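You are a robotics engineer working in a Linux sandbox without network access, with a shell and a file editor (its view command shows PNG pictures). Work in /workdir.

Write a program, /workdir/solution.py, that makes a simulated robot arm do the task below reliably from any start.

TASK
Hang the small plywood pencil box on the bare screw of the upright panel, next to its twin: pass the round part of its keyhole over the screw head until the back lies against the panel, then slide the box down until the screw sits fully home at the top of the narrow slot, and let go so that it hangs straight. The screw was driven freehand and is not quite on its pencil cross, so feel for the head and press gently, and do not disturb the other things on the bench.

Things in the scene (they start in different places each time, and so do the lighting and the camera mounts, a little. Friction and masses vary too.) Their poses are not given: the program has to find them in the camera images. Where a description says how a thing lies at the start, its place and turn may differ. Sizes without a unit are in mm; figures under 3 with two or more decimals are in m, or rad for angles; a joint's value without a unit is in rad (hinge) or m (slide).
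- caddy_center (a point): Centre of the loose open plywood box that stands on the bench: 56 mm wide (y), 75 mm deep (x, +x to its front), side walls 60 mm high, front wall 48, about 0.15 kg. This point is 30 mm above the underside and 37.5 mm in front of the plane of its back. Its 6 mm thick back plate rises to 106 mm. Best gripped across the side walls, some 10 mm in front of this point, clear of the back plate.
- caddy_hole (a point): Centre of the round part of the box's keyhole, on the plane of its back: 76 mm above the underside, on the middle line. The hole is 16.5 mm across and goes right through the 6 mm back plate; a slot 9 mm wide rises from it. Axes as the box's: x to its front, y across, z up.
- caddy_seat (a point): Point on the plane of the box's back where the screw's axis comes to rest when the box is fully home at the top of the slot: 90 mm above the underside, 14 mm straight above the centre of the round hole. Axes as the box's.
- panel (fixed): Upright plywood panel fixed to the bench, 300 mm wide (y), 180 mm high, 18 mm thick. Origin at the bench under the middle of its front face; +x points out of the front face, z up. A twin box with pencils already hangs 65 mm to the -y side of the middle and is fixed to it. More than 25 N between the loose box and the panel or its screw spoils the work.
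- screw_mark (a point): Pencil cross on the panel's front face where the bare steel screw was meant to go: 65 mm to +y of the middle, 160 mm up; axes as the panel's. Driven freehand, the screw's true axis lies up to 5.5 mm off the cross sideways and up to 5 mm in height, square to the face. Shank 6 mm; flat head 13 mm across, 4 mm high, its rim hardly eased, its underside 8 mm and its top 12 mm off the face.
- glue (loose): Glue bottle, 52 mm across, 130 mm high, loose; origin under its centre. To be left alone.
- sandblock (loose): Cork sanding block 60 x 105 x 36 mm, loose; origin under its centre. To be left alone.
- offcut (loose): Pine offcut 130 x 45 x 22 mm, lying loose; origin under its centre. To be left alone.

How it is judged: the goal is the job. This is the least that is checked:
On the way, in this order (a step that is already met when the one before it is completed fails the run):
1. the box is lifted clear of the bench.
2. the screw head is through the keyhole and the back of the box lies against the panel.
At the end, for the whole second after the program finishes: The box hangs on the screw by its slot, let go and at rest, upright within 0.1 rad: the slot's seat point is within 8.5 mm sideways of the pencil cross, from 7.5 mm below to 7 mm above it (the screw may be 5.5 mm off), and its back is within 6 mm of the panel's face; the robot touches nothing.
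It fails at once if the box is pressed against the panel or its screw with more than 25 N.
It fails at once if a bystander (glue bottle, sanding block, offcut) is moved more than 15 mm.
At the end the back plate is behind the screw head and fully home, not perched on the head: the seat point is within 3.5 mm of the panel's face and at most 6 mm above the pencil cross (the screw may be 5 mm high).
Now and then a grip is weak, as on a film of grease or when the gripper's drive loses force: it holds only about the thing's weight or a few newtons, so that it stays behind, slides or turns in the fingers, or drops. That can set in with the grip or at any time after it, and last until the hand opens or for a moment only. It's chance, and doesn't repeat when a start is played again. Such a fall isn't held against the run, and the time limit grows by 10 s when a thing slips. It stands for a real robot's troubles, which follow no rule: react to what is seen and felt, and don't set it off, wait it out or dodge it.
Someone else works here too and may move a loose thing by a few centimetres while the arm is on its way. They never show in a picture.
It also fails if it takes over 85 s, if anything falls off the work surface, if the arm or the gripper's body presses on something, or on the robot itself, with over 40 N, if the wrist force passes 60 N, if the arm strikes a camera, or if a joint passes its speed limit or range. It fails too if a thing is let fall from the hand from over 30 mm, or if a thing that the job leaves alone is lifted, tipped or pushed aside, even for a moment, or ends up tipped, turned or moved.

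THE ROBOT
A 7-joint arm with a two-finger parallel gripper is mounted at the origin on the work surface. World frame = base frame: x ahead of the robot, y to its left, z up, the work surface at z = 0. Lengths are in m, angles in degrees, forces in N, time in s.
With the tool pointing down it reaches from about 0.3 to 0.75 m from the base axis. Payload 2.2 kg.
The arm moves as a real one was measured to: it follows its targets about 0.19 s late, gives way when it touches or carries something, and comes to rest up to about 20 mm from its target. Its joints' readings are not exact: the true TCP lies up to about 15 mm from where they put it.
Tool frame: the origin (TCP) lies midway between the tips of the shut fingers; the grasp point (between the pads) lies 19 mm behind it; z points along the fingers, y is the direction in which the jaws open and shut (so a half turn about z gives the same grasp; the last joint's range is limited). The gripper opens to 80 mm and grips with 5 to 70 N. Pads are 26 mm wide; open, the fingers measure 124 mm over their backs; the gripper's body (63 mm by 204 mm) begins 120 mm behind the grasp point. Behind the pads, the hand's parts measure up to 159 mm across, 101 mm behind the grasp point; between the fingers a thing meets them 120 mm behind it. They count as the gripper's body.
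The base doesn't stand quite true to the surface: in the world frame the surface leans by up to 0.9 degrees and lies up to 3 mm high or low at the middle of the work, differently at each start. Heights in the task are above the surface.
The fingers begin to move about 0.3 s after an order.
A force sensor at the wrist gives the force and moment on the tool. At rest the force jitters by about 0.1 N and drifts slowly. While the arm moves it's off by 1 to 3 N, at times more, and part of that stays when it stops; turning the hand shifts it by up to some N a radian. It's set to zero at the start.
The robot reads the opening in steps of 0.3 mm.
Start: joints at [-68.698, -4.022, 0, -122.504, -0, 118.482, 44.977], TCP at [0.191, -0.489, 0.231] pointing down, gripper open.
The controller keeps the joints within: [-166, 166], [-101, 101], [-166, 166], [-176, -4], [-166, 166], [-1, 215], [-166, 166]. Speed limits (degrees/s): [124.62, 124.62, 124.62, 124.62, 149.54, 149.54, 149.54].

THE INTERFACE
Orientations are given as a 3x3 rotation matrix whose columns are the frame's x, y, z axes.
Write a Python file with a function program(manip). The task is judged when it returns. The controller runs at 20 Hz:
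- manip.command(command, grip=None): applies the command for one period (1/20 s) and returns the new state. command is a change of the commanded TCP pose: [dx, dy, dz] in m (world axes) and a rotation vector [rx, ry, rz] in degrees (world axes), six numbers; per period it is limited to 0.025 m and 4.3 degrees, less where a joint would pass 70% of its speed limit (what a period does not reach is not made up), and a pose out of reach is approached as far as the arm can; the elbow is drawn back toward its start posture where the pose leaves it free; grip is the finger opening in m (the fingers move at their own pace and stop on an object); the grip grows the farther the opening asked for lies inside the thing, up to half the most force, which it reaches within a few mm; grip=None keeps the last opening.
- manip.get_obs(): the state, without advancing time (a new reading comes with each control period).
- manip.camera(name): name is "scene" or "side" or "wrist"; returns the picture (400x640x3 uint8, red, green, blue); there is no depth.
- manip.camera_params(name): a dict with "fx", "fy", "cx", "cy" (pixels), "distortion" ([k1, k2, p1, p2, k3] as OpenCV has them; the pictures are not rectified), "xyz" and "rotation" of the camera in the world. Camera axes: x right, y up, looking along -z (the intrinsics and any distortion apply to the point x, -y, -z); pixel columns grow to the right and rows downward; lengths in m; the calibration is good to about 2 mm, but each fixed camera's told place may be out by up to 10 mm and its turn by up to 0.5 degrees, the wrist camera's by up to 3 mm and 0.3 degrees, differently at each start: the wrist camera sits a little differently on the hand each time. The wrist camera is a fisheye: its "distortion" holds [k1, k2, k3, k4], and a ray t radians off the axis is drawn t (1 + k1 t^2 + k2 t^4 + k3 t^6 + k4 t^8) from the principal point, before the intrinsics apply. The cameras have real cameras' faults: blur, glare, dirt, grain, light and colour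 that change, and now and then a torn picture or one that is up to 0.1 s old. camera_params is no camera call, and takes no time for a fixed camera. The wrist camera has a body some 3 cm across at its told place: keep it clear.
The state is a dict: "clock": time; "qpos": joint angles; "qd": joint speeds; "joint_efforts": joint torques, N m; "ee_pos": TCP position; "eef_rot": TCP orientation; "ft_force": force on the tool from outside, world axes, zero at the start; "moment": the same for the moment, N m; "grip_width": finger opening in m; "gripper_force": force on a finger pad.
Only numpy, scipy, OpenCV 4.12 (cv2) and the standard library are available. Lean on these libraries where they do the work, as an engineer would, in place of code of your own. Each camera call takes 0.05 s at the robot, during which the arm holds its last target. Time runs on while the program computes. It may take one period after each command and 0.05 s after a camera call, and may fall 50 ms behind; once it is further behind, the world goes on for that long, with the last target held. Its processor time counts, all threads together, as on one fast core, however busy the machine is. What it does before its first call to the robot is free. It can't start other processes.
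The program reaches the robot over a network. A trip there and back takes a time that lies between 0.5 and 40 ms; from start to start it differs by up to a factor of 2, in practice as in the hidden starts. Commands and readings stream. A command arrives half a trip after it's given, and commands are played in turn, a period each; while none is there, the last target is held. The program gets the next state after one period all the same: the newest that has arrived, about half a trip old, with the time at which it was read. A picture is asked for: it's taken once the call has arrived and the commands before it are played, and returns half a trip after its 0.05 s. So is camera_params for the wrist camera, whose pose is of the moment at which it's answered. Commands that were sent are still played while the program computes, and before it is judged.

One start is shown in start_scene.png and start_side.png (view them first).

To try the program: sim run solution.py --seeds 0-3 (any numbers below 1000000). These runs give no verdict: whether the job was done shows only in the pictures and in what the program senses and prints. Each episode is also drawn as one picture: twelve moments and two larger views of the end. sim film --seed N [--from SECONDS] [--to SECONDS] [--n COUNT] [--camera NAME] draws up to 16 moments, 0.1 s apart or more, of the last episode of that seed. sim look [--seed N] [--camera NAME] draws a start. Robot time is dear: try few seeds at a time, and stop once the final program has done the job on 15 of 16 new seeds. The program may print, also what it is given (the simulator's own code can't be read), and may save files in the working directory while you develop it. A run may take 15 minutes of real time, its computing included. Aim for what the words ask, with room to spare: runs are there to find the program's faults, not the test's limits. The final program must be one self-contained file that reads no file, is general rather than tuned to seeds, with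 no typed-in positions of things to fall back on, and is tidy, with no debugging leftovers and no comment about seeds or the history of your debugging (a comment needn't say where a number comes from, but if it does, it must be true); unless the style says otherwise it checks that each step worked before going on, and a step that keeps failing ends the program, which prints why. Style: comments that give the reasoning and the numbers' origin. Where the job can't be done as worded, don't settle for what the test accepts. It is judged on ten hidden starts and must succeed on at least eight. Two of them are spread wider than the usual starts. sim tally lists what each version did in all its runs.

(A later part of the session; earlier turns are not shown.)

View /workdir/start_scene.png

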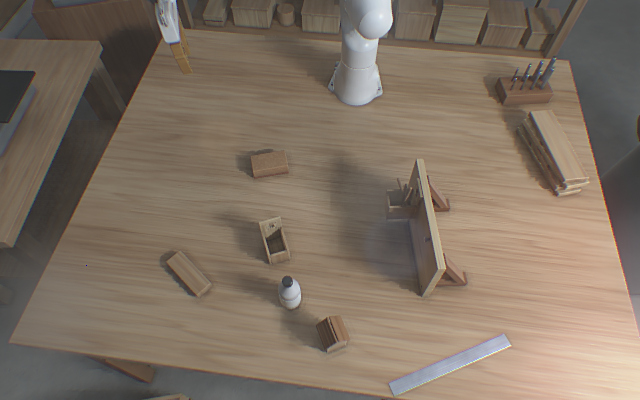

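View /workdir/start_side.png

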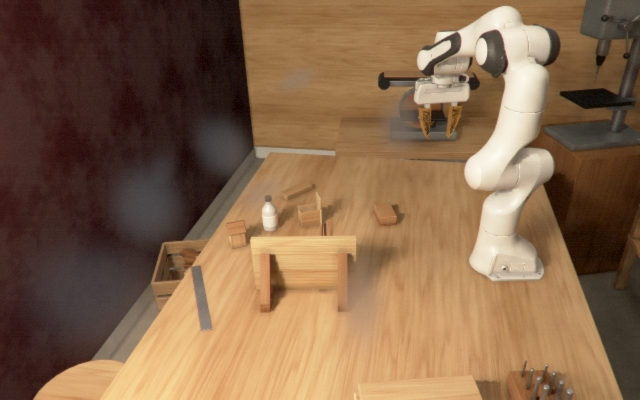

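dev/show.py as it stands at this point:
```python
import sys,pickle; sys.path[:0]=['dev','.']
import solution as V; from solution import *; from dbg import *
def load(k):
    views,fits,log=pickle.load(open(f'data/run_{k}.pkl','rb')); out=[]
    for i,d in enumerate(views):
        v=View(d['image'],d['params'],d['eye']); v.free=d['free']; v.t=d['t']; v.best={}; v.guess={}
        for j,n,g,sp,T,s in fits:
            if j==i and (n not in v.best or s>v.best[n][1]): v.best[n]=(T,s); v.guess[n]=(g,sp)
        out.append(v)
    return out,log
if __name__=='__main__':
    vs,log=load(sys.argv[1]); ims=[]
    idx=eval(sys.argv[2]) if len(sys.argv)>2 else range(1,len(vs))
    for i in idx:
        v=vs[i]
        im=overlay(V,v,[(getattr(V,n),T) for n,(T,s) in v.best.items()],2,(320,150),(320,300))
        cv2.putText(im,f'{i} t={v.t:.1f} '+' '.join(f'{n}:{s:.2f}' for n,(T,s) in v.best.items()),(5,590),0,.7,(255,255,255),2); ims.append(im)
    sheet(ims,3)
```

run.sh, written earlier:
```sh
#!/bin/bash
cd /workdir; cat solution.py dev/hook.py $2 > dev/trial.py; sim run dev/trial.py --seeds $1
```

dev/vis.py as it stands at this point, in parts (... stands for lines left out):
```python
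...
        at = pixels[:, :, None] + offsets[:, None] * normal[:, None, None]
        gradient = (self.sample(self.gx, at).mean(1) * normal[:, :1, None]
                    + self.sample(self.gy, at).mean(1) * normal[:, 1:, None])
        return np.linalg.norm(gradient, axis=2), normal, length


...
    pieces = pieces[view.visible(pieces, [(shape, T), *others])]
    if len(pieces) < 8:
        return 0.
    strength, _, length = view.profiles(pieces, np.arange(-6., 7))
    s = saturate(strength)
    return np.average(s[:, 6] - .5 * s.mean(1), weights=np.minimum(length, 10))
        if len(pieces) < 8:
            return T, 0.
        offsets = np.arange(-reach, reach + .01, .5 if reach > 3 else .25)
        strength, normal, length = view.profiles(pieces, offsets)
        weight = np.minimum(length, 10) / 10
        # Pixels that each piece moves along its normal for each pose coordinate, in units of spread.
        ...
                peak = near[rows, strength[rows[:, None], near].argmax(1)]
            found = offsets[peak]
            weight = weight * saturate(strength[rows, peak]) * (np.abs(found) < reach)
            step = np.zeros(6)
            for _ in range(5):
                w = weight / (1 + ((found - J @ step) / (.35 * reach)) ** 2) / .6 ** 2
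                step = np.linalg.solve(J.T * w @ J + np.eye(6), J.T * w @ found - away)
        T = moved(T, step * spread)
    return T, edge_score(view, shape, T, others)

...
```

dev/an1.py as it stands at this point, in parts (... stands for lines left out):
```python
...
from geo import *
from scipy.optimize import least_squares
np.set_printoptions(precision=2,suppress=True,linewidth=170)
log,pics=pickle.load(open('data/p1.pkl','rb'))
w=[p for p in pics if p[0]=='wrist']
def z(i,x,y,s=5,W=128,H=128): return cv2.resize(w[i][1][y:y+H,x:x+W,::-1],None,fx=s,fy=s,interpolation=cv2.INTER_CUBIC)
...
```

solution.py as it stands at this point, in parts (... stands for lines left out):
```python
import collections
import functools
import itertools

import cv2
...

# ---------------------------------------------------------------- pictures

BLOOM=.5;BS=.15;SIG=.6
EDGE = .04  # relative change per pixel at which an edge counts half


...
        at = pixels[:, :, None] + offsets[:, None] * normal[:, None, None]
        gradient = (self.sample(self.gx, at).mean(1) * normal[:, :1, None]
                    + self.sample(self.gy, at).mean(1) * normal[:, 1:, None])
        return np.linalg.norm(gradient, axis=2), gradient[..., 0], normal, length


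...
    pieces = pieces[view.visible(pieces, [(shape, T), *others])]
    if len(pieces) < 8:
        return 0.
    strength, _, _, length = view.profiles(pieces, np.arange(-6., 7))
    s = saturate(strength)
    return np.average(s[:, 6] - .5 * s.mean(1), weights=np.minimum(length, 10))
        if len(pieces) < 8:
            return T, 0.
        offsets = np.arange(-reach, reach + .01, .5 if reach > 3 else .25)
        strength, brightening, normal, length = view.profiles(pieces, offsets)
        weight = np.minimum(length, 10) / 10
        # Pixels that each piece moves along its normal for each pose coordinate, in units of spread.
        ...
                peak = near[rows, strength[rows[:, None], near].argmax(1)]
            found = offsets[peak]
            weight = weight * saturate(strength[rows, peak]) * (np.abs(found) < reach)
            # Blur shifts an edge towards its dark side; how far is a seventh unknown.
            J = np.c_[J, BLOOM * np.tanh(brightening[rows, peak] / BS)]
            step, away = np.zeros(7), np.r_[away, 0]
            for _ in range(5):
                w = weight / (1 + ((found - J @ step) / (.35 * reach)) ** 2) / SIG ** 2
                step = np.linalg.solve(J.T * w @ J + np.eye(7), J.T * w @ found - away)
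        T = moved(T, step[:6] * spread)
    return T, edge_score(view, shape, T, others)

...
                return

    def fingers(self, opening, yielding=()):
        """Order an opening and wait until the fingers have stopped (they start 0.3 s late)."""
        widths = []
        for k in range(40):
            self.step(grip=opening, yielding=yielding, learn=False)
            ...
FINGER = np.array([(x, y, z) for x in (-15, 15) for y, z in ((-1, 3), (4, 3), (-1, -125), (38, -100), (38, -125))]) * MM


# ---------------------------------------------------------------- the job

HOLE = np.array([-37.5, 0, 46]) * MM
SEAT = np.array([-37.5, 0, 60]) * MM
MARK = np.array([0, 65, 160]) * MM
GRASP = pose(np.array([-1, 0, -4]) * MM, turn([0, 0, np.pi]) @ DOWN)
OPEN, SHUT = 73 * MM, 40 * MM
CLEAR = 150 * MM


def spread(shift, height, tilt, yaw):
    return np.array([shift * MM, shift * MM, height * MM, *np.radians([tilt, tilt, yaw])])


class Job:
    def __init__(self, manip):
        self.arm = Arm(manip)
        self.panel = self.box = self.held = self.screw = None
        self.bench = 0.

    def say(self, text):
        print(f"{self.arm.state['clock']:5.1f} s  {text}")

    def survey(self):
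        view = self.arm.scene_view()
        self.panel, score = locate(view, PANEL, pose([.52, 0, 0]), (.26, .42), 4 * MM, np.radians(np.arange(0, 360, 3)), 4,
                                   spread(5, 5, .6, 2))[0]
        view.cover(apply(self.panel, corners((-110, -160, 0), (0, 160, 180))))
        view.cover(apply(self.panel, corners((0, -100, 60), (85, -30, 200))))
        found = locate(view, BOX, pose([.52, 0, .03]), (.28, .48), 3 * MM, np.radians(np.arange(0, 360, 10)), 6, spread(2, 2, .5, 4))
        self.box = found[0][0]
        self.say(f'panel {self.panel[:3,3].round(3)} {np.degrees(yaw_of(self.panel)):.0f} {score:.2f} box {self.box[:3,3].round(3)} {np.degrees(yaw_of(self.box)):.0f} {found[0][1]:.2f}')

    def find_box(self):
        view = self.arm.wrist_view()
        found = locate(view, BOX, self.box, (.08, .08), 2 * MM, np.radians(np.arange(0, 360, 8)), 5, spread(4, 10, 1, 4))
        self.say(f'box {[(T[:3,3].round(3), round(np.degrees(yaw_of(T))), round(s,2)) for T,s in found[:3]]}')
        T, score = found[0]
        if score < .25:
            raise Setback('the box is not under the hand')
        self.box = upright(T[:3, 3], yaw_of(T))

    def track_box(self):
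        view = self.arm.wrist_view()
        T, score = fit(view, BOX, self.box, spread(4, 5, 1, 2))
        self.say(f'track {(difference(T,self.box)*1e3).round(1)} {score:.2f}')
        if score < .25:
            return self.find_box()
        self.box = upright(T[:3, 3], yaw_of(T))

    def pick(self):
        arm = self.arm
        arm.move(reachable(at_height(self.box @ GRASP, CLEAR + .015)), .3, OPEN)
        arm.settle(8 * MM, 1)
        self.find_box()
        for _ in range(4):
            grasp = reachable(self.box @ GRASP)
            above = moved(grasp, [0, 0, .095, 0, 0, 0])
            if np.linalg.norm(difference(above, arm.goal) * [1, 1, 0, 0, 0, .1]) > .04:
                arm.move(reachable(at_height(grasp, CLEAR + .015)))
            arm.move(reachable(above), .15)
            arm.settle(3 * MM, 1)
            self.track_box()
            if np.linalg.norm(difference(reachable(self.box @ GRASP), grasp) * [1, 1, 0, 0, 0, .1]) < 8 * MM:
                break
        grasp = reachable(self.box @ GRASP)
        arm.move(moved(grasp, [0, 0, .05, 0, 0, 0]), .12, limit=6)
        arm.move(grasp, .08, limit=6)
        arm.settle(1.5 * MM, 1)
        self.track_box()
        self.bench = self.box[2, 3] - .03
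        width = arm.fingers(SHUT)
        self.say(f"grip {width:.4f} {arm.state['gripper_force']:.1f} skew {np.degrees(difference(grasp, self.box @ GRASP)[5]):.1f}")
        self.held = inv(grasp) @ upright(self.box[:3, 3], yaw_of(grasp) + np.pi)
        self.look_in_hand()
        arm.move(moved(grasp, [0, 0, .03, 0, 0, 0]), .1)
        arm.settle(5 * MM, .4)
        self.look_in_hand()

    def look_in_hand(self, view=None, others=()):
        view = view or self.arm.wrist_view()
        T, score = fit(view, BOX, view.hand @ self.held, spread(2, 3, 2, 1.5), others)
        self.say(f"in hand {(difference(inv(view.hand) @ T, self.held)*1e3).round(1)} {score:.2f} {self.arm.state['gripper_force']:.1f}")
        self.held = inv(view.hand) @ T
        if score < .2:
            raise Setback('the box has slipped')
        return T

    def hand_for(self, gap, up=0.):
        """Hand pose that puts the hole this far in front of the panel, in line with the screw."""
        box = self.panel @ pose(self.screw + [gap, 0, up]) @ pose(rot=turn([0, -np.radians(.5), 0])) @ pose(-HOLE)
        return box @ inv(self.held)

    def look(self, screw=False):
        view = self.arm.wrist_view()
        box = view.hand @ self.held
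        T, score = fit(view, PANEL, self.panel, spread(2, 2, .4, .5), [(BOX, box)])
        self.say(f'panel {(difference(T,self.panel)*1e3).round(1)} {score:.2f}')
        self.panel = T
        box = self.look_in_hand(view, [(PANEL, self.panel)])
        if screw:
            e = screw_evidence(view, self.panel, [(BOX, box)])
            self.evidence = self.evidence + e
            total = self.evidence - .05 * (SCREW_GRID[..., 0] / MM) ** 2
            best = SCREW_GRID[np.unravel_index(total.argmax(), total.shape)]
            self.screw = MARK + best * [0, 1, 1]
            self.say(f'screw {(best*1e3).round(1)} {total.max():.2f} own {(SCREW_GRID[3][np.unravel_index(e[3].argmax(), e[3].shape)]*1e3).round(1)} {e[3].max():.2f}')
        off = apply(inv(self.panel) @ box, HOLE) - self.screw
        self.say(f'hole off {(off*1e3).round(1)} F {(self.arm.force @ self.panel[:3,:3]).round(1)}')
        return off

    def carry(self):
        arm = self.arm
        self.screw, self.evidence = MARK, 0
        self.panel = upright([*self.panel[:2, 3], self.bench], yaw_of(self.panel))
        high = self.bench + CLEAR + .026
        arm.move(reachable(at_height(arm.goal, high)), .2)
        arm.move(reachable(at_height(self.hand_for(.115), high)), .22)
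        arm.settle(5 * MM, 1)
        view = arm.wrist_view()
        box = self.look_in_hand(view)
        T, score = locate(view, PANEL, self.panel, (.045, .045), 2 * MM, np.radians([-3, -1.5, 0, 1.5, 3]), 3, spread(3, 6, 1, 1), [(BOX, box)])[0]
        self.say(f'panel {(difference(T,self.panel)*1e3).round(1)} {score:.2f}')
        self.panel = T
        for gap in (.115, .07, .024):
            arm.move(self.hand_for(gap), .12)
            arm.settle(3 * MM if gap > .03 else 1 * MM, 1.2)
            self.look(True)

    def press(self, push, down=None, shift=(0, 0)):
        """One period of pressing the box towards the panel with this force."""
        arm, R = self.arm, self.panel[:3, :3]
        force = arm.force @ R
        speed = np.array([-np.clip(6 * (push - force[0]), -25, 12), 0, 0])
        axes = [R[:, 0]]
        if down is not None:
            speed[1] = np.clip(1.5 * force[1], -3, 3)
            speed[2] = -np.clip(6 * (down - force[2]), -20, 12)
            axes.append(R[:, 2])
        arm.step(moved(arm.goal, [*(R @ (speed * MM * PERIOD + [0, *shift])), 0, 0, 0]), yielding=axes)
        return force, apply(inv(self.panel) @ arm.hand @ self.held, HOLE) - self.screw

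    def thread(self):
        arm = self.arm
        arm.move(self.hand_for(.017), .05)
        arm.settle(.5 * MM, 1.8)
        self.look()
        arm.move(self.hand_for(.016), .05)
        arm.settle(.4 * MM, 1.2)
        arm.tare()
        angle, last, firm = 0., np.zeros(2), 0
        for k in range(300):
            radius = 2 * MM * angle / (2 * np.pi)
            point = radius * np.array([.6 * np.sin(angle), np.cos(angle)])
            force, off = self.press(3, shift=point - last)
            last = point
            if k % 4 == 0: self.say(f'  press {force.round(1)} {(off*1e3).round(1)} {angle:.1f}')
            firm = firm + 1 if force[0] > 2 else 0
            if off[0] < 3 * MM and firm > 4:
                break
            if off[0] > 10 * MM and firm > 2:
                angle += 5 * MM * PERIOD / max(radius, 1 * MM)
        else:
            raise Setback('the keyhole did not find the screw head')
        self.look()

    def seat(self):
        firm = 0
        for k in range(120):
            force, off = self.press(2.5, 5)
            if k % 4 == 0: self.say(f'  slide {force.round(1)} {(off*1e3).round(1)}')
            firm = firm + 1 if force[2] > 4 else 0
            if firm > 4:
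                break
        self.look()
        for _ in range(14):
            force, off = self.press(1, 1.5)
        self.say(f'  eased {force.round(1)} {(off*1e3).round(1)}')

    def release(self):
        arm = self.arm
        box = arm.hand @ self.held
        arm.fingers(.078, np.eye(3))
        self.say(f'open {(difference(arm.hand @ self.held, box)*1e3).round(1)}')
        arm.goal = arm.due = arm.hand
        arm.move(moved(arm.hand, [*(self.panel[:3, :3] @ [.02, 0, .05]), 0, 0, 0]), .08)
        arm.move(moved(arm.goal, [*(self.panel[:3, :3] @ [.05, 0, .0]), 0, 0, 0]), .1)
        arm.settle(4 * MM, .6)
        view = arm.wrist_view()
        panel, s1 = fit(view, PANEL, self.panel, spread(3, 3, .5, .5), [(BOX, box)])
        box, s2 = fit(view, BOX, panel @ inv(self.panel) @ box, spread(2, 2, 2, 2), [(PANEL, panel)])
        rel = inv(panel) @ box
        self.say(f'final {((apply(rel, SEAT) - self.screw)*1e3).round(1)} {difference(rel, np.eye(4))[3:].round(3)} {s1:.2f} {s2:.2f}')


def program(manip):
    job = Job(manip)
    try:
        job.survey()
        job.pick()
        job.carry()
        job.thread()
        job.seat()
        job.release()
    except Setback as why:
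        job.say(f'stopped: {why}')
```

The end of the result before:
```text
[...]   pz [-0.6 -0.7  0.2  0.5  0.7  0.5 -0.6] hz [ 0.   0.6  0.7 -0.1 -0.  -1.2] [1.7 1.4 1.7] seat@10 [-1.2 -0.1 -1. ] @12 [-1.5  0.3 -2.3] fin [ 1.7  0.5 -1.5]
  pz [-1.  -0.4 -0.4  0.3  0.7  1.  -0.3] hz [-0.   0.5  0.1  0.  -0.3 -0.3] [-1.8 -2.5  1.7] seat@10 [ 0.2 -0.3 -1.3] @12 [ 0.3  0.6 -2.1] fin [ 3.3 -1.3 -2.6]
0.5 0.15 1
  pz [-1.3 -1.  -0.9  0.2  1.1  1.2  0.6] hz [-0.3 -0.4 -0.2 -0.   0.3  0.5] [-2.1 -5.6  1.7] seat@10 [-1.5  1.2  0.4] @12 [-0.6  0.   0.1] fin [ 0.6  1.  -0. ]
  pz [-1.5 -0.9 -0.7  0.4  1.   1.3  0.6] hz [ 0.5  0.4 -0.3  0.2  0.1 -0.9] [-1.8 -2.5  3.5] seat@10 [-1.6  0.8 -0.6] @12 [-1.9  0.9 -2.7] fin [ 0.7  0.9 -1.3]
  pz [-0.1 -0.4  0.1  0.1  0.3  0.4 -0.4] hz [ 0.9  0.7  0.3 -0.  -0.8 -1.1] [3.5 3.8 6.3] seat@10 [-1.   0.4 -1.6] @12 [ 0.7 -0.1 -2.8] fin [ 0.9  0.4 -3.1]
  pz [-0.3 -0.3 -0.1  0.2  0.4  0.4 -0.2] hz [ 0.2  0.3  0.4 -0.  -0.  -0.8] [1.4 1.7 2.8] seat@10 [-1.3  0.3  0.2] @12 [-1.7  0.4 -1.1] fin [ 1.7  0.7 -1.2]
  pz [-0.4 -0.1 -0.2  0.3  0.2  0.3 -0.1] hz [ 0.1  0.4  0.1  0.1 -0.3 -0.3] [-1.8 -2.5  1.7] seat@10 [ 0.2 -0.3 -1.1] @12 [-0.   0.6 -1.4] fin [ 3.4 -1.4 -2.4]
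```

```bash
cd /workdir; python3 - <<'E'
s=open('solution.py').read()
s=s.replace("return np.linalg.norm(gradient, axis=2), gradient[..., 0], normal, length","return np.linalg.norm(gradient, axis=2), normal, length")
s=s.replace("strength, _, _, length = view.profiles","strength, _, length = view.profiles")
s=s.replace("strength, brightening, normal, length = view.profiles","strength, normal, length = view.profiles")
old=s[s.index("            # Blur shifts an edge"):s.index("        T = moved(T, step[:6] * spread)")]
s=s.replace(old,'''            step = np.zeros(6)
            for _ in range(5):
                w = weight / (1 + ((found - J @ step) / (.35 * reach)) ** 2) / .8 ** 2
                step = np.linalg.solve(J.T * w @ J + np.eye(6), J.T * w @ found - away)
''').replace("step[:6] * spread","step * spread").replace("BLOOM=.5;BS=.15;SIG=.6\n","")
s=s.replace('''        """Order an opening and wait until the fingers have stopped (they start 0.3 s late)."""
        widths = []''','''        """Order an opening and wait until the fingers have stopped (they start 0.3 s late)."""
        widths = []''')
s=s[:s.index("# ---------------------------------------------------------------- the job")]
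s+='''# ---------------------------------------------------------------- the job

HOLE = np.array([-37.5, 0, 46]) * MM
SEAT = np.array([-37.5, 0, 60]) * MM
MARK = np.array([0, 65, 160]) * MM
OPEN, SHUT = 73 * MM, 40 * MM
HOVER = 185 * MM
KEEP_OUT = np.array([BOARD[0], np.array([(0, -110, 70), (95, -37, 205)]) * MM])
HAND_POINTS = np.array([*itertools.product((-32, 0, 32), np.linspace(-102, 102, 13), (-139, -170)),
                        *itertools.product((-25, 25), np.linspace(-80, 80, 9), (-120,)),
                        *itertools.product((56, 96), (-4, 36), (-165,))]) * MM


def spread(shift, height, tilt, yaw):
    return np.array([shift * MM, shift * MM, height * MM, *np.radians([tilt, tilt, yaw])])


def grip_pose(lean):
    return pose(np.array([-3, 0, 17]) * MM, turn([0, lean, 0]) @ turn([0, 0, np.pi]) @ DOWN) @ pose([0, 0, 19 * MM])


def distance(A, B):
    return np.linalg.norm(difference(A, B) * np.repeat([1, .1], 3))


class Job:
    def __init__(self, manip):
        self.arm = Arm(manip)
        self.park = self.arm.hand
        self.panel = self.box = self.screw = None
        self.held = self.first_held = None
        self.lean, self.bench = 0., 0.
        self.threaded = False

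    def say(self, text):
        print(f"{self.arm.manip.get_obs()['clock']:5.1f} s  {text}")

    def along_panel(self, T, shift):
        return moved(T, [*(self.panel[:3, :3] @ shift), 0, 0, 0])

    def on_panel(self, T, point=(0, 0, 0)):
        return apply(inv(self.panel) @ T, point)

    def stand_off(self, T, gap):
        """The pose, moved out if it is nearer than this to the panel's front."""
        x, y, _ = self.on_panel(T)
        return self.along_panel(T, [max(0, gap - x) if x > -.05 and abs(y) < .25 else 0, 0, 0])

    # ------------------------------------------------------------ finding things

    def survey(self):
        view = self.arm.scene_view()
        panel, score = locate(view, PANEL, pose([.52, 0, 0]), (.28, .42), 4 * MM, np.radians(np.arange(0, 360, 3)), 4,
                              spread(5, 5, .6, 2))[0]
        if score < .3:
            raise Setback('the panel is not to be seen')
        if self.panel is None:
            self.panel = panel
        view.cover(apply(panel, corners((-110, -160, 0), (0, 160, 180))))
        view.cover(apply(panel, corners((0, -100, 60), (85, -30, 200))))
        self.box, s2 = locate(view, BOX, pose([.52, 0, .03]), (.28, .48), 3 * MM, np.radians(np.arange(0, 360, 10)), 6,
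                              spread(2, 2, .5, 4))[0]
        self.say(f'DBG panel {self.panel[:3,3].round(3)} {np.degrees(yaw_of(self.panel)):.0f} {score:.2f} box {self.box[:3,3].round(3)} {np.degrees(yaw_of(self.box)):.0f} {s2:.2f}')

    def find_box(self, within=.08):
        view = self.arm.wrist_view()
        view.cover(apply(self.panel, corners((0, -100, 65), (85, -30, 200))))
        centre = upright([*self.box[:2, 3], self.bench + .03], yaw_of(self.box))
        found = locate(view, BOX, centre, (within, within), 2 * MM, np.radians(np.arange(0, 360, 8)), 5,
                       spread(4, 10, 1.5, 4), [(PANEL, self.panel)])
        self.say(f'DBG box {[(T[:3,3].round(3), round(np.degrees(yaw_of(T))), round(s,2)) for T,s in found[:3]]}')
        self.box, score = found[0]
        if score < .33:
            self.box = None
            raise Setback('the box is not under the hand')

    def track_box(self):
        box, score = fit(self.arm.wrist_view(), BOX, self.box, spread(4, 4, 1, 2), [(PANEL, self.panel)])
        self.say(f'DBG track {(difference(box,self.box)*1e3).round(1)} {score:.2f}')
        if score < .36 or distance(box, self.box) > 12 * MM:
            self.find_box()
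        else:
            self.box = box

    def find_panel(self, view, others=()):
        centre = upright([*self.panel[:2, 3], self.bench], yaw_of(self.panel))
        panel, score = locate(view, PANEL, centre, (.045, .045), 2 * MM, np.radians([-3, -1.5, 0, 1.5, 3]), 3,
                              spread(3, 6, 1, 1), others)[0]
        self.say(f'DBG panel {(difference(panel,self.panel)*1e3).round(1)} {score:.2f}')
        if score > .35:
            self.panel = panel
        return score > .35

    # ------------------------------------------------------------ picking up

    def grasp(self):
        """Hand pose for gripping the box, leaning no more than it must to keep off the panel and the twin."""
        options = []
        for lean in np.radians([0, 15, 30, 45]):
            hand = reachable(self.box @ grip_pose(lean))
            points = self.on_panel(hand, HAND_POINTS)[:, None]
            room = np.maximum(KEEP_OUT[:, 0] - points, points - KEEP_OUT[:, 1]).max(2).min()
            options.append((min(room, 12 * MM), -lean, hand))
        room, lean, hand = max(options, key=lambda option: option[:2])
        if room < 0:
            raise Setback('there is no room for the hand between the box and the panel')
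        self.lean = -lean
        return hand

    def pick(self):
        arm = self.arm
        hover = at_height(self.box @ grip_pose(0), self.bench + HOVER)
        if distance(hover, arm.goal) > .05 and self.on_panel(self.box)[0] > .15:
            arm.move(reachable(hover), .3, OPEN)
            arm.settle(8 * MM, 1)
            self.find_box()
        for _ in range(4):
            grasp = self.grasp()
            if distance(at_height(grasp, arm.goal[2, 3]), arm.goal) > .04:
                high = max(arm.goal[2, 3], self.bench + HOVER)
                arm.move(at_height(arm.goal, high))
                arm.move(reachable(at_height(grasp, high)))
            arm.move(reachable(moved(grasp, [0, 0, .095, 0, 0, 0])), .15, OPEN)
            arm.settle(3 * MM, 1)
            self.track_box()
            if distance(self.grasp(), grasp) < 10 * MM:
                break
        else:
            raise Setback('the box does not stay where it was seen')
        self.close_on_box()
        self.bench = self.box[2, 3] - .03
        self.look_in_hand(arm.wrist_view(1))
        arm.move(moved(arm.goal, [0, 0, .025, 0, 0, 0]), .08)
        arm.settle(5 * MM, .4)
        self.look_in_hand(arm.wrist_view())
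        self.say('the box is lifted')

    def close_on_box(self):
        arm, grasp = self.arm, self.grasp()
        arm.move(moved(grasp, [0, 0, .05, 0, 0, 0]), .12, limit=6)
        arm.move(grasp, .08, limit=6)
        arm.settle(1.5 * MM, 1)
        self.track_box()
        if distance(self.grasp(), grasp) > 10 * MM:
            raise Setback('the box has moved')
        skew = difference(grasp, self.box @ grip_pose(self.lean))[5]
        width = arm.fingers(SHUT)
        self.say(f"DBG grip {width:.4f} {arm.state['gripper_force']:.1f} skew {np.degrees(skew):.1f} lean {np.degrees(self.lean):.0f}")
        self.held, self.first_held = inv(grip_pose(self.lean)), None
        if width > 57 * MM:
            arm.move(moved(arm.goal, [0, 0, 0, 0, 0, np.sign(twist_of(grasp)) * .6]))
            raise Setback('the fingers hold the box askew')

    # ------------------------------------------------------------ watching the grip

    def feel_grip(self):
        if self.arm.state['grip_width'] < 50 * MM:
            raise Setback('the box has left the fingers')

    def look_in_hand(self, view, slack=1):
        self.feel_grip()
        first = self.first_held is None
        box, score = fit(view, BOX, view.hand @ self.held, spread(3, 3, 2, 3) if first else spread(2, 2, 2, 1.5), [(PANEL, self.panel)])
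        self.say(f"DBG in hand {(difference(inv(view.hand) @ box, self.held)*1e3).round(1)} {score:.2f} {self.arm.state['gripper_force']:.1f}")
        if score < .28:
            raise Setback('the box is not where it was gripped')
        self.held = inv(view.hand) @ box
        if first:
            self.first_held = self.held
        if distance(self.held, self.first_held) > 7 * MM * slack:
            raise Setback('the box has slipped in the fingers')
        if self.arm.state['gripper_force'] < 12 / slack ** 2:
            raise Setback('the grip has lost its force')
        return box

    # ------------------------------------------------------------ hanging

    def hand_for(self, gap, tip=np.radians(-.5)):
        """Hand pose that puts the hole this far in front of the panel, in line with the screw."""
        return self.panel @ pose(self.screw + [gap, 0, 0], turn([0, tip, 0])) @ pose(-HOLE) @ inv(self.held)

    def hole_offset(self):
        return self.on_panel(self.arm.hand @ self.held, HOLE) - self.screw

    def look(self, slack=1):
        view = self.arm.wrist_view()
        panel, score = fit(view, PANEL, self.panel, spread(2, 2, .5, .5), [(BOX, view.hand @ self.held)])
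        self.say(f'DBG panel {(difference(panel,self.panel)*1e3).round(1)} {score:.2f}')
        if score < .3:
            raise Setback('the panel is lost from sight')
        self.panel = panel
        box = self.look_in_hand(view, slack)
        self.say(f'DBG hole off {(self.hole_offset()*1e3).round(1)} F {(self.arm.force @ self.panel[:3,:3]).round(1)}')
        return view, box

    def carry(self):
        arm = self.arm
        self.screw = MARK
        high = self.bench + HOVER
        start = self.stand_off(arm.goal, .1)
        if distance(start, arm.goal) > 5 * MM:
            arm.move(start, .1, watch=self.feel_grip)
        arm.move(reachable(at_height(arm.goal, high)), .2, watch=self.feel_grip)
        arm.move(reachable(at_height(self.hand_for(.115), high)), .22, watch=self.feel_grip)
        arm.settle(5 * MM, 1, self.feel_grip)
        view = arm.wrist_view()
        if not self.find_panel(view, [(BOX, view.hand @ self.held)]):
            raise Setback('the panel is not where the scene camera showed it')
        self.look_in_hand(view)
        arm.move(at_height(self.hand_for(.055), high), .15, watch=self.feel_grip)

    def find_screw(self):
        arm = self.arm
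        total = -.05 * (SCREW_GRID[..., 0] / MM) ** 2
        for gap, tip in ((.07, max(0, np.radians(30) - self.lean)), (.05, 0), (.02, 0)):
            arm.move(self.hand_for(gap, tip), .12, watch=self.feel_grip)
            arm.settle(3 * MM if gap > .03 else 1 * MM, 1.2, self.feel_grip)
            view, box = self.look()
            if gap > .03:
                e = screw_evidence(view, self.panel, [(BOX, box)])
                total = total + e
                best = SCREW_GRID[np.unravel_index(total.argmax(), total.shape)]
                self.screw = MARK + best * [0, 1, 1]
                self.say(f'DBG screw {(best*1e3).round(1)} {total.max():.2f} own {(SCREW_GRID[3][np.unravel_index(e[3].argmax(), e[3].shape)]*1e3).round(1)} {e[3].max():.2f}')
        arm.move(self.hand_for(.018), .05)
        arm.settle(.4 * MM, 1.5, self.feel_grip)
        arm.tare()

    def press(self, push, down=None, shift=(0, 0), give=(0, 0)):
        """One period of pressing the box towards the panel, and downwards, with these forces."""
        arm, R = self.arm, self.panel[:3, :3]
        self.feel_grip()
        force = arm.force @ R
        speed = np.array([-np.clip(6 * (push - force[0]), -25, 10), *np.clip(1.5 * force[1:] * give, -3, 3)])
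        axes = [R[:, 0]]
        if down is not None:
            speed[2] = -np.clip(6 * (down - force[2]), -20, 12)
            axes.append(R[:, 2])
        arm.step(self.along_panel(arm.goal, speed * MM * PERIOD + [0, *shift]), yielding=axes)
        return force, self.hole_offset()

    def thread(self):
        angle, last, firm, off = 0., np.zeros(2), 0, self.hole_offset()
        for k in range(int(15 / PERIOD)):
            radius = 2.3 * MM * angle / (2 * np.pi)
            point = radius * np.array([.7 * np.sin(angle), -np.cos(angle)])
            inside = off[0] < 9.5 * MM
            force, off = self.press(6 if inside and firm > 10 else 3, shift=point - last, give=(inside, inside))
            last = point
            if k % 4 == 0 and (angle > 0 or force[0] > 1): self.say(f'DBG   press {force.round(1)} {(off*1e3).round(1)} {angle:.1f}')
            firm = firm + 1 if force[0] > 2 else 0
            if off[0] < 2.5 * MM and firm > 4 or off[0] < -4 * MM:
                break
            if not inside and firm > 2:
                angle += 5 * MM * PERIOD / max(radius, 1 * MM)
        else:
            raise Setback('the keyhole did not find the screw head')
        self.threaded = firm > 4
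        self.look(slack=2)
        off = self.hole_offset()
        self.threaded = off[0] < 4 * MM
        if not self.threaded:
            raise Setback('the box does not lie against the panel')
        self.screw = self.screw + off * [0, 1, 1]
        self.say('the head is through the keyhole' + (', found by feel' if angle else ''))

    def seat(self):
        for _ in range(3):
            firm = 0
            for k in range(int(5 / PERIOD)):
                force, off = self.press(2.5, 5, give=(1, 0))
                firm = firm + 1 if force[2] > 4 else 0
                if firm > 4 or off[2] < -21 * MM:
                    break
            self.say(f'DBG   slide {force.round(1)} {(off*1e3).round(1)}')
            if off[2] < -10 * MM:
                break
            for _ in range(25):
                self.press(7, -1, give=(1, 0))
        else:
            raise Setback('the box does not slide down the slot')
        for _ in range(14):
            force, off = self.press(1, 1.5, give=(1, 0))

    def let_go(self):
        """Open the hand at the screw and step back. True if the box then hangs fully home."""
        arm = self.arm
        box = inv(self.panel) @ arm.hand @ self.held
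        arm.fingers(78 * MM, self.panel[:3, ::2][:, :2].T)
        self.held, self.threaded = None, False
        arm.goal = arm.due = arm.hand
        arm.move(self.along_panel(arm.hand, [.02, 0, .05]), .08)
        arm.move(self.along_panel(arm.goal, [.05, 0, 0]), .1)
        arm.settle(4 * MM, .6)
        view = arm.wrist_view()
        home = pose(self.screw + [1 * MM, 0, 0] - SEAT)
        self.panel, s1 = fit(view, PANEL, self.panel, spread(3, 3, .5, .5), [(BOX, self.panel @ home)])
        self.box, score = max((fit(view, BOX, self.panel @ guess, spread(2, 3, 3, 2), [(PANEL, self.panel)])
                               for guess in (home, box, moved(home, [.012, 0, .008, 0, .12, 0]))), key=lambda f: f[1])
        off = self.on_panel(self.box, SEAT) - self.screw
        tilt = np.linalg.norm(difference(inv(self.panel) @ self.box, home)[3:5])
        self.say(f'DBG final {(off*1e3).round(1)} {tilt:.3f} {s1:.2f} {score:.2f}')
        if score < .33:
            raise Setback('the box has come off the screw')
        return off[0] < 4.5 * MM and abs(off[2]) < 6 * MM and tilt < .08

    def finish(self):
        for _ in range(2):
            if self.let_go():
                return
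            self.say('the box hangs but is not home; taking hold of it again')
            self.arm.move(self.along_panel(self.grasp(), [0, 0, .06]), .1)
            self.close_on_box()
            self.look()
            self.threaded = True
            self.arm.move(self.hand_for(max(self.hole_offset()[0], 1.5 * MM)), .02)
            self.thread()
            self.seat()
        if not self.let_go():
            raise Setback('the box will not hang straight')

    # ------------------------------------------------------------ setbacks

    def set_down(self):
        """Stand the box on the bench: where it stood, or else in the free space before the screw."""
        arm = self.arm
        spot = self.box
        if self.on_panel(arm.hand)[0] < .2 and distance(arm.hand @ self.held, spot) > .05:
            spot = self.panel @ pose([.085, MARK[1] + .025, .03])
            arm.goal = arm.due = arm.hand
            arm.move(self.stand_off(arm.goal, .07), .08, watch=self.feel_grip)
        hand = spot @ inv(self.first_held if self.first_held is not None else self.held)
        if arm.goal[2, 3] > hand[2, 3] + .05:
            if arm.goal[2, 3] > hand[2, 3] + .12:
                arm.move(at_height(hand, arm.goal[2, 3]), watch=self.feel_grip)
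            arm.move(moved(hand, [0, 0, .04, 0, 0, 0]), .15, watch=self.feel_grip)
        else:
            hand = at_height(arm.goal, hand[2, 3])
        with contextlib.suppress(Setback):
            arm.move(moved(hand, [0, 0, -.006, 0, 0, 0]), .05, limit=6)
        for _ in range(8):
            arm.step(learn=False)

    def recover(self):
        """Free the hand, which also ends a weak grip, and find the box again."""
        arm = self.arm
        if self.held is not None:
            with contextlib.suppress(Setback):
                self.feel_grip()
                self.set_down()
            self.box = arm.hand @ self.held
        self.held, self.threaded = None, False
        arm.fingers(OPEN)
        arm.goal = arm.due = arm.hand
        arm.move(reachable(at_height(arm.goal, self.bench + HOVER + .03)), .15)
        if self.box is None:
            arm.move(self.park, .3)
            self.survey()
            return
        level = at_height(upright(arm.goal[:3, 3], yaw_of(self.box)) @ grip_pose(0), arm.goal[2, 3])
        arm.move(reachable(self.stand_off(level, .13)))
        arm.settle(5 * MM, 1)
        self.find_panel(arm.wrist_view())
        self.find_box(.16)

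    def run(self):
        step = self.survey
        for _ in range(5):
            try:
                if self.threaded:
                    self.finish()
                else:
                    step()
                    self.pick()
                    self.carry()
                    self.find_screw()
                    self.thread()
                    self.seat()
                    self.finish()
                self.say('the box hangs on the screw')
                return
            except Setback as why:
                self.say(str(why))
                step = self.survey if self.panel is None else self.recover
        self.say('giving up after five setbacks')


def program(manip):
    Job(manip).run()
'''
s=s.replace("import collections\n","import collections\nimport contextlib\n")
open('solution.py','w').write(s)
E
cat > dev/t5.py <<'E'
import sys; sys.path[:0]=['dev','.']
from show import *
log,pics=pickle.load(open('data/p1.pkl','rb')); w=[p for p in pics if p[0]=='wrist']
A=[]
P=upright([.535,.19,.011],np.radians(-102))
for i,px in ((8,[(145.6,86),(134,102),(118,131)]),(9,[(140.6,179),(132,191),(122,210)])):
    n,im,par,o=w[i]; v=View(im,par,pose(par['xyz'],par['rotation'])); P,s=fit(v,PANEL,P,spread(5,5,1,1)); print(s)
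    u=cv2.fisheye.undistortPoints(np.array(px,float)[:,None],v.matrix,v.distortion)[:,0]; M=inv(P)@inv(v.to_camera)
    A.append((M[:3,3],np.c_[u,np.ones(3)]@M[:3,:3].T))
for k in range(3):
    t=np.linalg.lstsq(np.c_[A[0][1][k],-A[1][1][k]],A[1][0]-A[0][0],rcond=None)[0]; print((A[0][0]+t[0]*A[0][1][k])*1e3)
E
python3 dev/t5.py; time dev/run.sh 5-8 | cut -c1-200
```

```text
0.5665385335197147
0.6449341982114947
[ 32.81968311 -48.62769856 196.3891572 ]
[ 41.58001954 -57.55564511 197.36933326]
[ 58.78883308 -75.6562251  196.99894052]
seed 5: ran (31.97 s, 0.95 s of it while the program computed)
  peaks (forces smoothed over 0.04 s; joint_speed as a share of its limit): {'wrist_N': 4.51, 'joint_speed': 0.33}
  printed:
    key 2157325
      0.8 s  DBG panel [0.555 0.077 0.002] -93 0.52 box [ 0.613 -0.2    0.03 ] -151 0.54
      3.8 s  DBG box [(array([ 0.626, -0.205,  0.033]), -151, 0.59), (array([ 0.636, -0.199,  0.033]), -151, 0.41), (array([ 0.613, -0.212,  0.03 ]), 30, 0.41)]
      5.6 s  DBG track [-0.8  2.9 -1.1  7.6 -2.8  4.7] 0.60
      8.3 s  DBG track [-0.9  2.   0.4  6.9  1.1  1.2] 0.57
      9.1 s  DBG grip 0.0543 35.0 skew -0.1 lean 0
      9.1 s  DBG in hand [ 0.3  0.4 -0.1  5.1  0.2  1.2] 0.61 35.0
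     10.3 s  DBG in hand [ 0.1 -0.  -0.3  0.5  1.3 -1.1] 0.64 35.0
     10.3 s  the box is lifted
     13.5 s  DBG panel [ 12.4   0.3   0.1 -12.2 -15.1   6.9] 0.53
     13.5 s  DBG in hand [0.3 0.2 0.1 1.  3.2 6.4] 0.60 35.0
     16.3 s  DBG panel [-3.  -1.2  0.  -4.4 -2.6 -8.4] 0.46
     16.3 s  DBG in hand [ 0.1 -0.1 -0.2 -1.   1.  -1.7] 0.50 35.0
     16.3 s  DBG hole off [69.5  4.8  0.5] F [ 0.7  0.1 -2.1]
     16.3 s  DBG screw [ 0.  -5.3 -1.8] 0.60 own [ 0.  -5.3 -1.8] 0.60
     18.4 s  DBG panel [ 1.8  3.7 -0.3  1.2 -3.3  8.2] 0.53
     18.4 s  DBG in hand [ 0.1  0.  -0.1  1.7  0.1 -0.2] 0.61 35.0
     18.4 s  DBG hole off [53.7 -1.4  0.9] F [ 0.6  0.1 -1.8]
     18.4 s  DBG screw [ 0.5 -4.6 -0.7] 1.36 own [ 0.  -4.6 -6. ] 0.81
     20.2 s  DBG panel [ 1.5 -0.8  1.7  4.7 -3.3 -3.8] 0.48
     20.2 s  DBG in hand [-0.6  0.   0.7 -3.4 -4.3  0.8] 0.58 35.0
     20.2 s  DBG hole off [19.9 -1.3 -2.7] F [ 0.5  0.2 -1.9]
     24.3 s  DBG   press [ 1.2 -0.3  0.2] [-0.6 -0.4 -0.5] 0.0
     24.5 s  DBG   press [ 1.8 -0.1 -0.6] [-0.8 -0.5 -0.5] 0.0
     24.7 s  DBG   press [ 2.4 -0.1 -0.8] [-0.9 -0.5 -0.5] 0.0
     24.9 s  DBG panel [ 1.   0.5  0.8 -0.9 -0.8 -0.9] 0.43
     24.9 s  DBG in hand [-0.4  0.1  0.7 -1.8  5.9  3.1] 0.59 35.0
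     24.9 s  DBG hole off [ 0.4 -1.2 -1.8] F [ 2.3  0.  -0.7]
     24.9 s  the head is through the keyhole
     27.0 s  DBG   slide [ 2.6 -1.6  5.2] [  0.   -0.3 -14.9]
     30.7 s  DBG final [-0.1  0.3  0.1] 0.013 0.51 0.57
     30.7 s  the box hangs on the screw
seed 6: ran (32.39 s, 1.02 s of it while the program computed)
  peaks (forces smoothed over 0.04 s; joint_speed as a share of its limit): {'wrist_N': 4.86, 'joint_speed': 0.38}
  printed:
    key 2185100
      0.9 s  DBG panel [0.465 0.248 0.001] -90 0.51 box [ 0.532 -0.226  0.03 ] -128 0.54
      4.0 s  DBG box [(array([ 0.536, -0.24 ,  0.039]), -127, 0.44), (array([ 0.53 , -0.248,  0.042]), 53, 0.31), (array([ 0.52 , -0.261,  0.039]), 53, 0.3)]
      5.8 s  DBG track [ 1.   4.7  0.6 -4.1  7.6 -4.8] 0.49
      8.5 s  DBG track [ 0.1  2.5  2.   5.4 -4.9  9.7] 0.56
      9.2 s  DBG grip 0.0540 35.0 skew -0.6 lean 0
      9.3 s  DBG in hand [ 2.6  0.5 -0.5  3.3  9.  -2.5] 0.50 35.0
     10.4 s  DBG in hand [ 0.  -0.  -0.  -0.6  0.7  0.1] 0.51 35.0
     10.4 s  the box is lifted
     13.7 s  DBG panel [12.9 -6.2  9.1  5.5 -8.8  1.3] 0.46
     13.7 s  DBG in hand [ 0.2 -0.   0.   2.9  9.3  0.4] 0.58 35.0
     16.6 s  DBG panel [ -3.5   0.2  -2.3 -10.6  -5.6  -4.7] 0.43
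     16.6 s  DBG in hand [ 0.4  0.  -0.8 -2.1 -5.   1.5] 0.55 35.0
     16.6 s  DBG hole off [72.1  4.9  3.7] F [ 0.5 -0.5 -1.4]
     16.6 s  DBG screw [0.  5.2 1. ] 0.89 own [0.  5.2 1. ] 0.89
     18.5 s  DBG panel [ 0.6  5.9  1.2  0.8 -4.4  7.9] 0.48
     18.5 s  DBG in hand [-0.1 -0.   0.3 -1.4 -1.6 -1.3] 0.59 35.0
     18.5 s  DBG hole off [55.   0.3 -1.8] F [ 0.6 -0.4 -1. ]
     18.5 s  DBG screw [0.5 5.9 1.4] 1.59 own [ 0.   4.9 -6.3] 0.75
     20.3 s  DBG panel [ 1.5 -1.4  0.7  3.5 -2.7 -3.4] 0.50
     20.3 s  DBG in hand [ 0.5  0.1 -0.4  0.1  4.3  1.4] 0.61 35.0
     20.3 s  DBG hole off [18.8  0.  -0.5] F [ 0.2 -0.4 -1.2]
     24.6 s  DBG   press [ 1.4 -0.2  0.2] [-1.7  0.1 -0.4] 0.0
     24.8 s  DBG   press [ 1.8  0.1 -0.2] [-1.8  0.1 -0.4] 0.0
     25.0 s  DBG   press [ 2.2  0.6 -0.6] [-1.8  0.1 -0.4] 0.0
     25.2 s  DBG panel [ 0.4  0.8  0.7 -0.8  0.9  2.4] 0.45
     25.2 s  DBG in hand [ -0.5  -0.4   0.7  -5.3   4.2 -10.3] 0.63 35.0
     25.2 s  DBG hole off [-0.1 -1.5 -1.7] F [ 2.3  0.5 -0.6]
     25.2 s  the head is through the keyhole
     27.1 s  DBG   slide [ 2.8 -1.1  4.3] [ -0.6   0.7 -13.6]
     31.1 s  DBG final [1.4 1.4 0.1] 0.012 0.47 0.56
     31.1 s  the box hangs on the screw
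seed 7: ran (43.74 s, 1.21 s of it while the program computed)
  peaks (forces smoothed over 0.04 s; joint_speed as a share of its limit): {'wrist_N': 4.78, 'joint_speed': 0.49}
  printed:
    key 2112030
      0.8 s  DBG panel [0.484 0.215 0.001] -96 0.55 box [ 0.464 -0.078  0.03 ] 22 0.45
      6.4 s  DBG box [(array([ 0.487, -0.092,  0.036]), 24, 0.51), (array([ 0.488, -0.1  ,  0.028]), -67, 0.36), (array([ 0.483, -0.093,  0.027]), 10, 0.29)]
      8.1 s  DBG track [-2.8  2.3  0.7 -1.7 -1.   4.3] 0.50
     10.4 s  DBG track [-0.8  1.3  0.4 -9.5 -2.3  3.8] 0.53
     11.1 s  DBG grip 0.0577 32.4 skew -11.7 lean 0
     12.0 s  the fingers hold the box askew
     16.0 s  DBG panel [ 19.8 -13.4   3.7  -3.  -29.3  14.5] 0.53
     16.3 s  DBG box [(array([ 0.486, -0.096,  0.038]), -13, 0.52), (array([ 0.48 , -0.104,  0.027]), -102, 0.38), (array([ 0.49 , -0.097,  0.039]), 166, 0.35)]
     18.3 s  DBG track [-0.8  2.2 -0.7  9.3 -9.5 13.9] 0.53
     21.0 s  DBG track [-1.   2.2 -1.3  9.3 -4.   3.8] 0.50
     21.7 s  DBG grip 0.0540 35.0 skew -0.2 lean 0
     21.7 s  DBG in hand [ 2.4 -0.6  0.8 -0.8 -0.3  0.2] 0.50 35.0
     22.9 s  DBG in hand [-0.1 -0.   0.1 -1.2 -1.  -0.3] 0.54 35.0
     22.9 s  the box is lifted
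     26.4 s  DBG panel [ 0.7  0.6  2.1 -9.7 13.   4.1] 0.51
     26.4 s  DBG in hand [-0.1 -0.3  0.5 -2.1 -1.8 -1.9] 0.57 35.0
     29.2 s  DBG panel [-1.8 -0.3 -1.6 -5.2 -8.2 -5.4] 0.51
     29.2 s  DBG in hand [ 0.1  0.  -0.4  3.1  1.  -2.8] 0.47 35.0
     29.2 s  DBG hole off [70.1  4.3  2.8] F [ 0.3 -0.4 -1.8]
     29.2 s  DBG screw [ 0.  -3.2  2.8] 0.82 own [ 0.  -3.2  2.8] 0.82
     31.2 s  DBG panel [ 0.7  5.2  1.3  4.4 -3.4  5.9] 0.52
     31.2 s  DBG in hand [-0.2 -0.1  0.4 -1.7 -2.5  3.3] 0.52 35.0
     31.2 s  DBG hole off [54.1  0.1 -1.6] F [ 0.5 -0.1 -2. ]
     31.2 s  DBG screw [ 0.5 -2.5  3.5] 1.65 own [ 0.  -3.5 -7. ] 0.90
     33.0 s  DBG panel [ 1.6 -0.6  1.2  6.6 -1.7 -7.1] 0.59
     33.0 s  DBG in hand [-0.1  0.1  0.4 -0.6  1.1 -4. ] 0.45 35.0
     33.0 s  DBG hole off [19.1 -0.8 -1.7] F [ 0.1 -0.4 -1.6]
     35.9 s  DBG   press [ 1.3 -0.2 -0.3] [-0.6 -0.1 -0.1] 0.0
     36.1 s  DBG   press [ 2.1  0.1 -0.6] [-0.8 -0.2 -0.1] 0.0
     36.3 s  DBG   press [ 2.3  0.3 -0.4] [-0.8 -0.2 -0.1] 0.0
     36.5 s  DBG panel [0.4 0.9 0.5 5.5 1.3 1.1] 0.53
     36.5 s  DBG in hand [-0.6 -0.2  0.9 -3.8  9.5 -4.7] 0.55 35.0
     36.5 s  DBG hole off [ 0.3 -1.3 -1.1] F [ 2.3  0.2 -0.4]
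     36.5 s  the head is through the keyhole
     38.5 s  DBG   slide [ 2.8 -1.6  5.1] [ -0.1  -0.  -14.3]
     42.4 s  DBG final [ 2.3  0.7 -0.3] 0.018 0.52 0.58
     42.4 s  the box hangs on the screw
seed 8: ran (33.59 s, 0.92 s of it while the program computed)
  peaks (forces smoothed over 0.04 s; joint_speed as a share of its limit): {'wrist_N': 5.0, 'joint_speed': 0.39}; upsets: ['caddy was moved 16 mm at 4.1 s']
  printed:
    key 2186167
      0.8 s  DBG panel [ 0.507  0.149 -0.   ] -77 0.54 box [ 0.505 -0.216  0.03 ] -49 0.49
      5.3 s  DBG box [(array([ 0.514, -0.213,  0.036]), -49, 0.53), (array([ 0.506, -0.204,  0.038]), -49, 0.35), (array([ 0.514, -0.214,  0.036]), 131, 0.3)]
      7.0 s  DBG track [-1.4  2.5 -0.9 -5.9  5.   1.1] 0.52
      9.7 s  DBG track [-1.   3.3  1.9 -1.8  3.  -1.5] 0.53
     10.4 s  DBG grip 0.0543 35.0 skew 0.1 lean 0
     10.4 s  DBG in hand [ 4.4 -1.3 -0.8  9.6  2.8  4.3] 0.56 35.0
     11.6 s  DBG in hand [ 0.1 -0.  -0.2  0.7 -0.9  2.3] 0.54 35.0
     11.6 s  the box is lifted
     14.9 s  DBG panel [ -2.   -1.2   2.7 -12.5 -19.4  15.4] 0.54
     14.9 s  DBG in hand [ 0.1 -0.1 -0.6 -2.3 -1.  -2.5] 0.64 35.0
     17.8 s  DBG panel [-3.5 -2.4 -2.  -5.   0.9 -9. ] 0.56
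     17.8 s  DBG in hand [-0.2 -0.1  0.1 -0.4  0.1  2.3] 0.59 35.0
     17.8 s  DBG hole off [69.7  5.   2.7] F [-0.4  0.4 -1.5]
     17.8 s  DBG screw [ 0.   4.2 -1.8] 0.76 own [ 0.   4.2 -1.8] 0.76
     19.8 s  DBG panel [ 1.7  3.9  1.3 -1.7 -3.3 10.8] 0.51
     19.8 s  DBG in hand [ 0.  -0.   0.1 -0.8 -0.7 -1.5] 0.57 35.0
     19.8 s  DBG hole off [53.8 -2.7 -1.1] F [-0.8  0.5 -1.6]
     19.8 s  DBG screw [ 0.5  4.2 -1.1] 1.51 own [ 0.   3.5 -7. ] 0.76
     21.6 s  DBG panel [ 1.6  0.7  2.6  7.4 -1.6 -4.6] 0.63
     21.6 s  DBG in hand [-0.2 -0.   0.5 -1.1  0.3 -1.2] 0.60 35.0
     21.6 s  DBG hole off [20.  -1.2 -3.4] F [-0.6  0.6 -1.6]
     25.9 s  DBG   press [ 1.8  0.2 -0.6] [-0.1  0.5 -0. ] 0.0
     26.1 s  DBG   press [ 2.2  0.7 -0.5] [-0.3  0.5 -0.2] 0.0
     26.4 s  DBG panel [ 0.8  0.5  0.2  4.5 -3.3 -0.1] 0.58
     26.4 s  DBG in hand [-0.4 -0.2  0.9 -1.7 10.7 -6. ] 0.59 35.0
     26.4 s  DBG hole off [ 0.2 -0.3 -1.2] F [2.3 0.6 0.2]
     26.4 s  the head is through the keyhole
     28.5 s  DBG   slide [ 2.5 -1.8  5.5] [ -0.1   0.6 -15.4]
     32.3 s  DBG final [ 2.4  1.7 -1.6] 0.013 0.56 0.45
     32.3 s  the box hangs on the screw
seed 5 drawn, picture: /workdir/pics/film_29_5.png
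seed 6 drawn, picture: /workdir/pics/film_29_6.png
seed 7 drawn, picture: /workdir/pics/film_29_7.png
seed 8 drawn, picture: /workdir/pics/film_29_8.png
4 run

real	2m20.679s
user	0m0.079s
sys	0m0.030s
```

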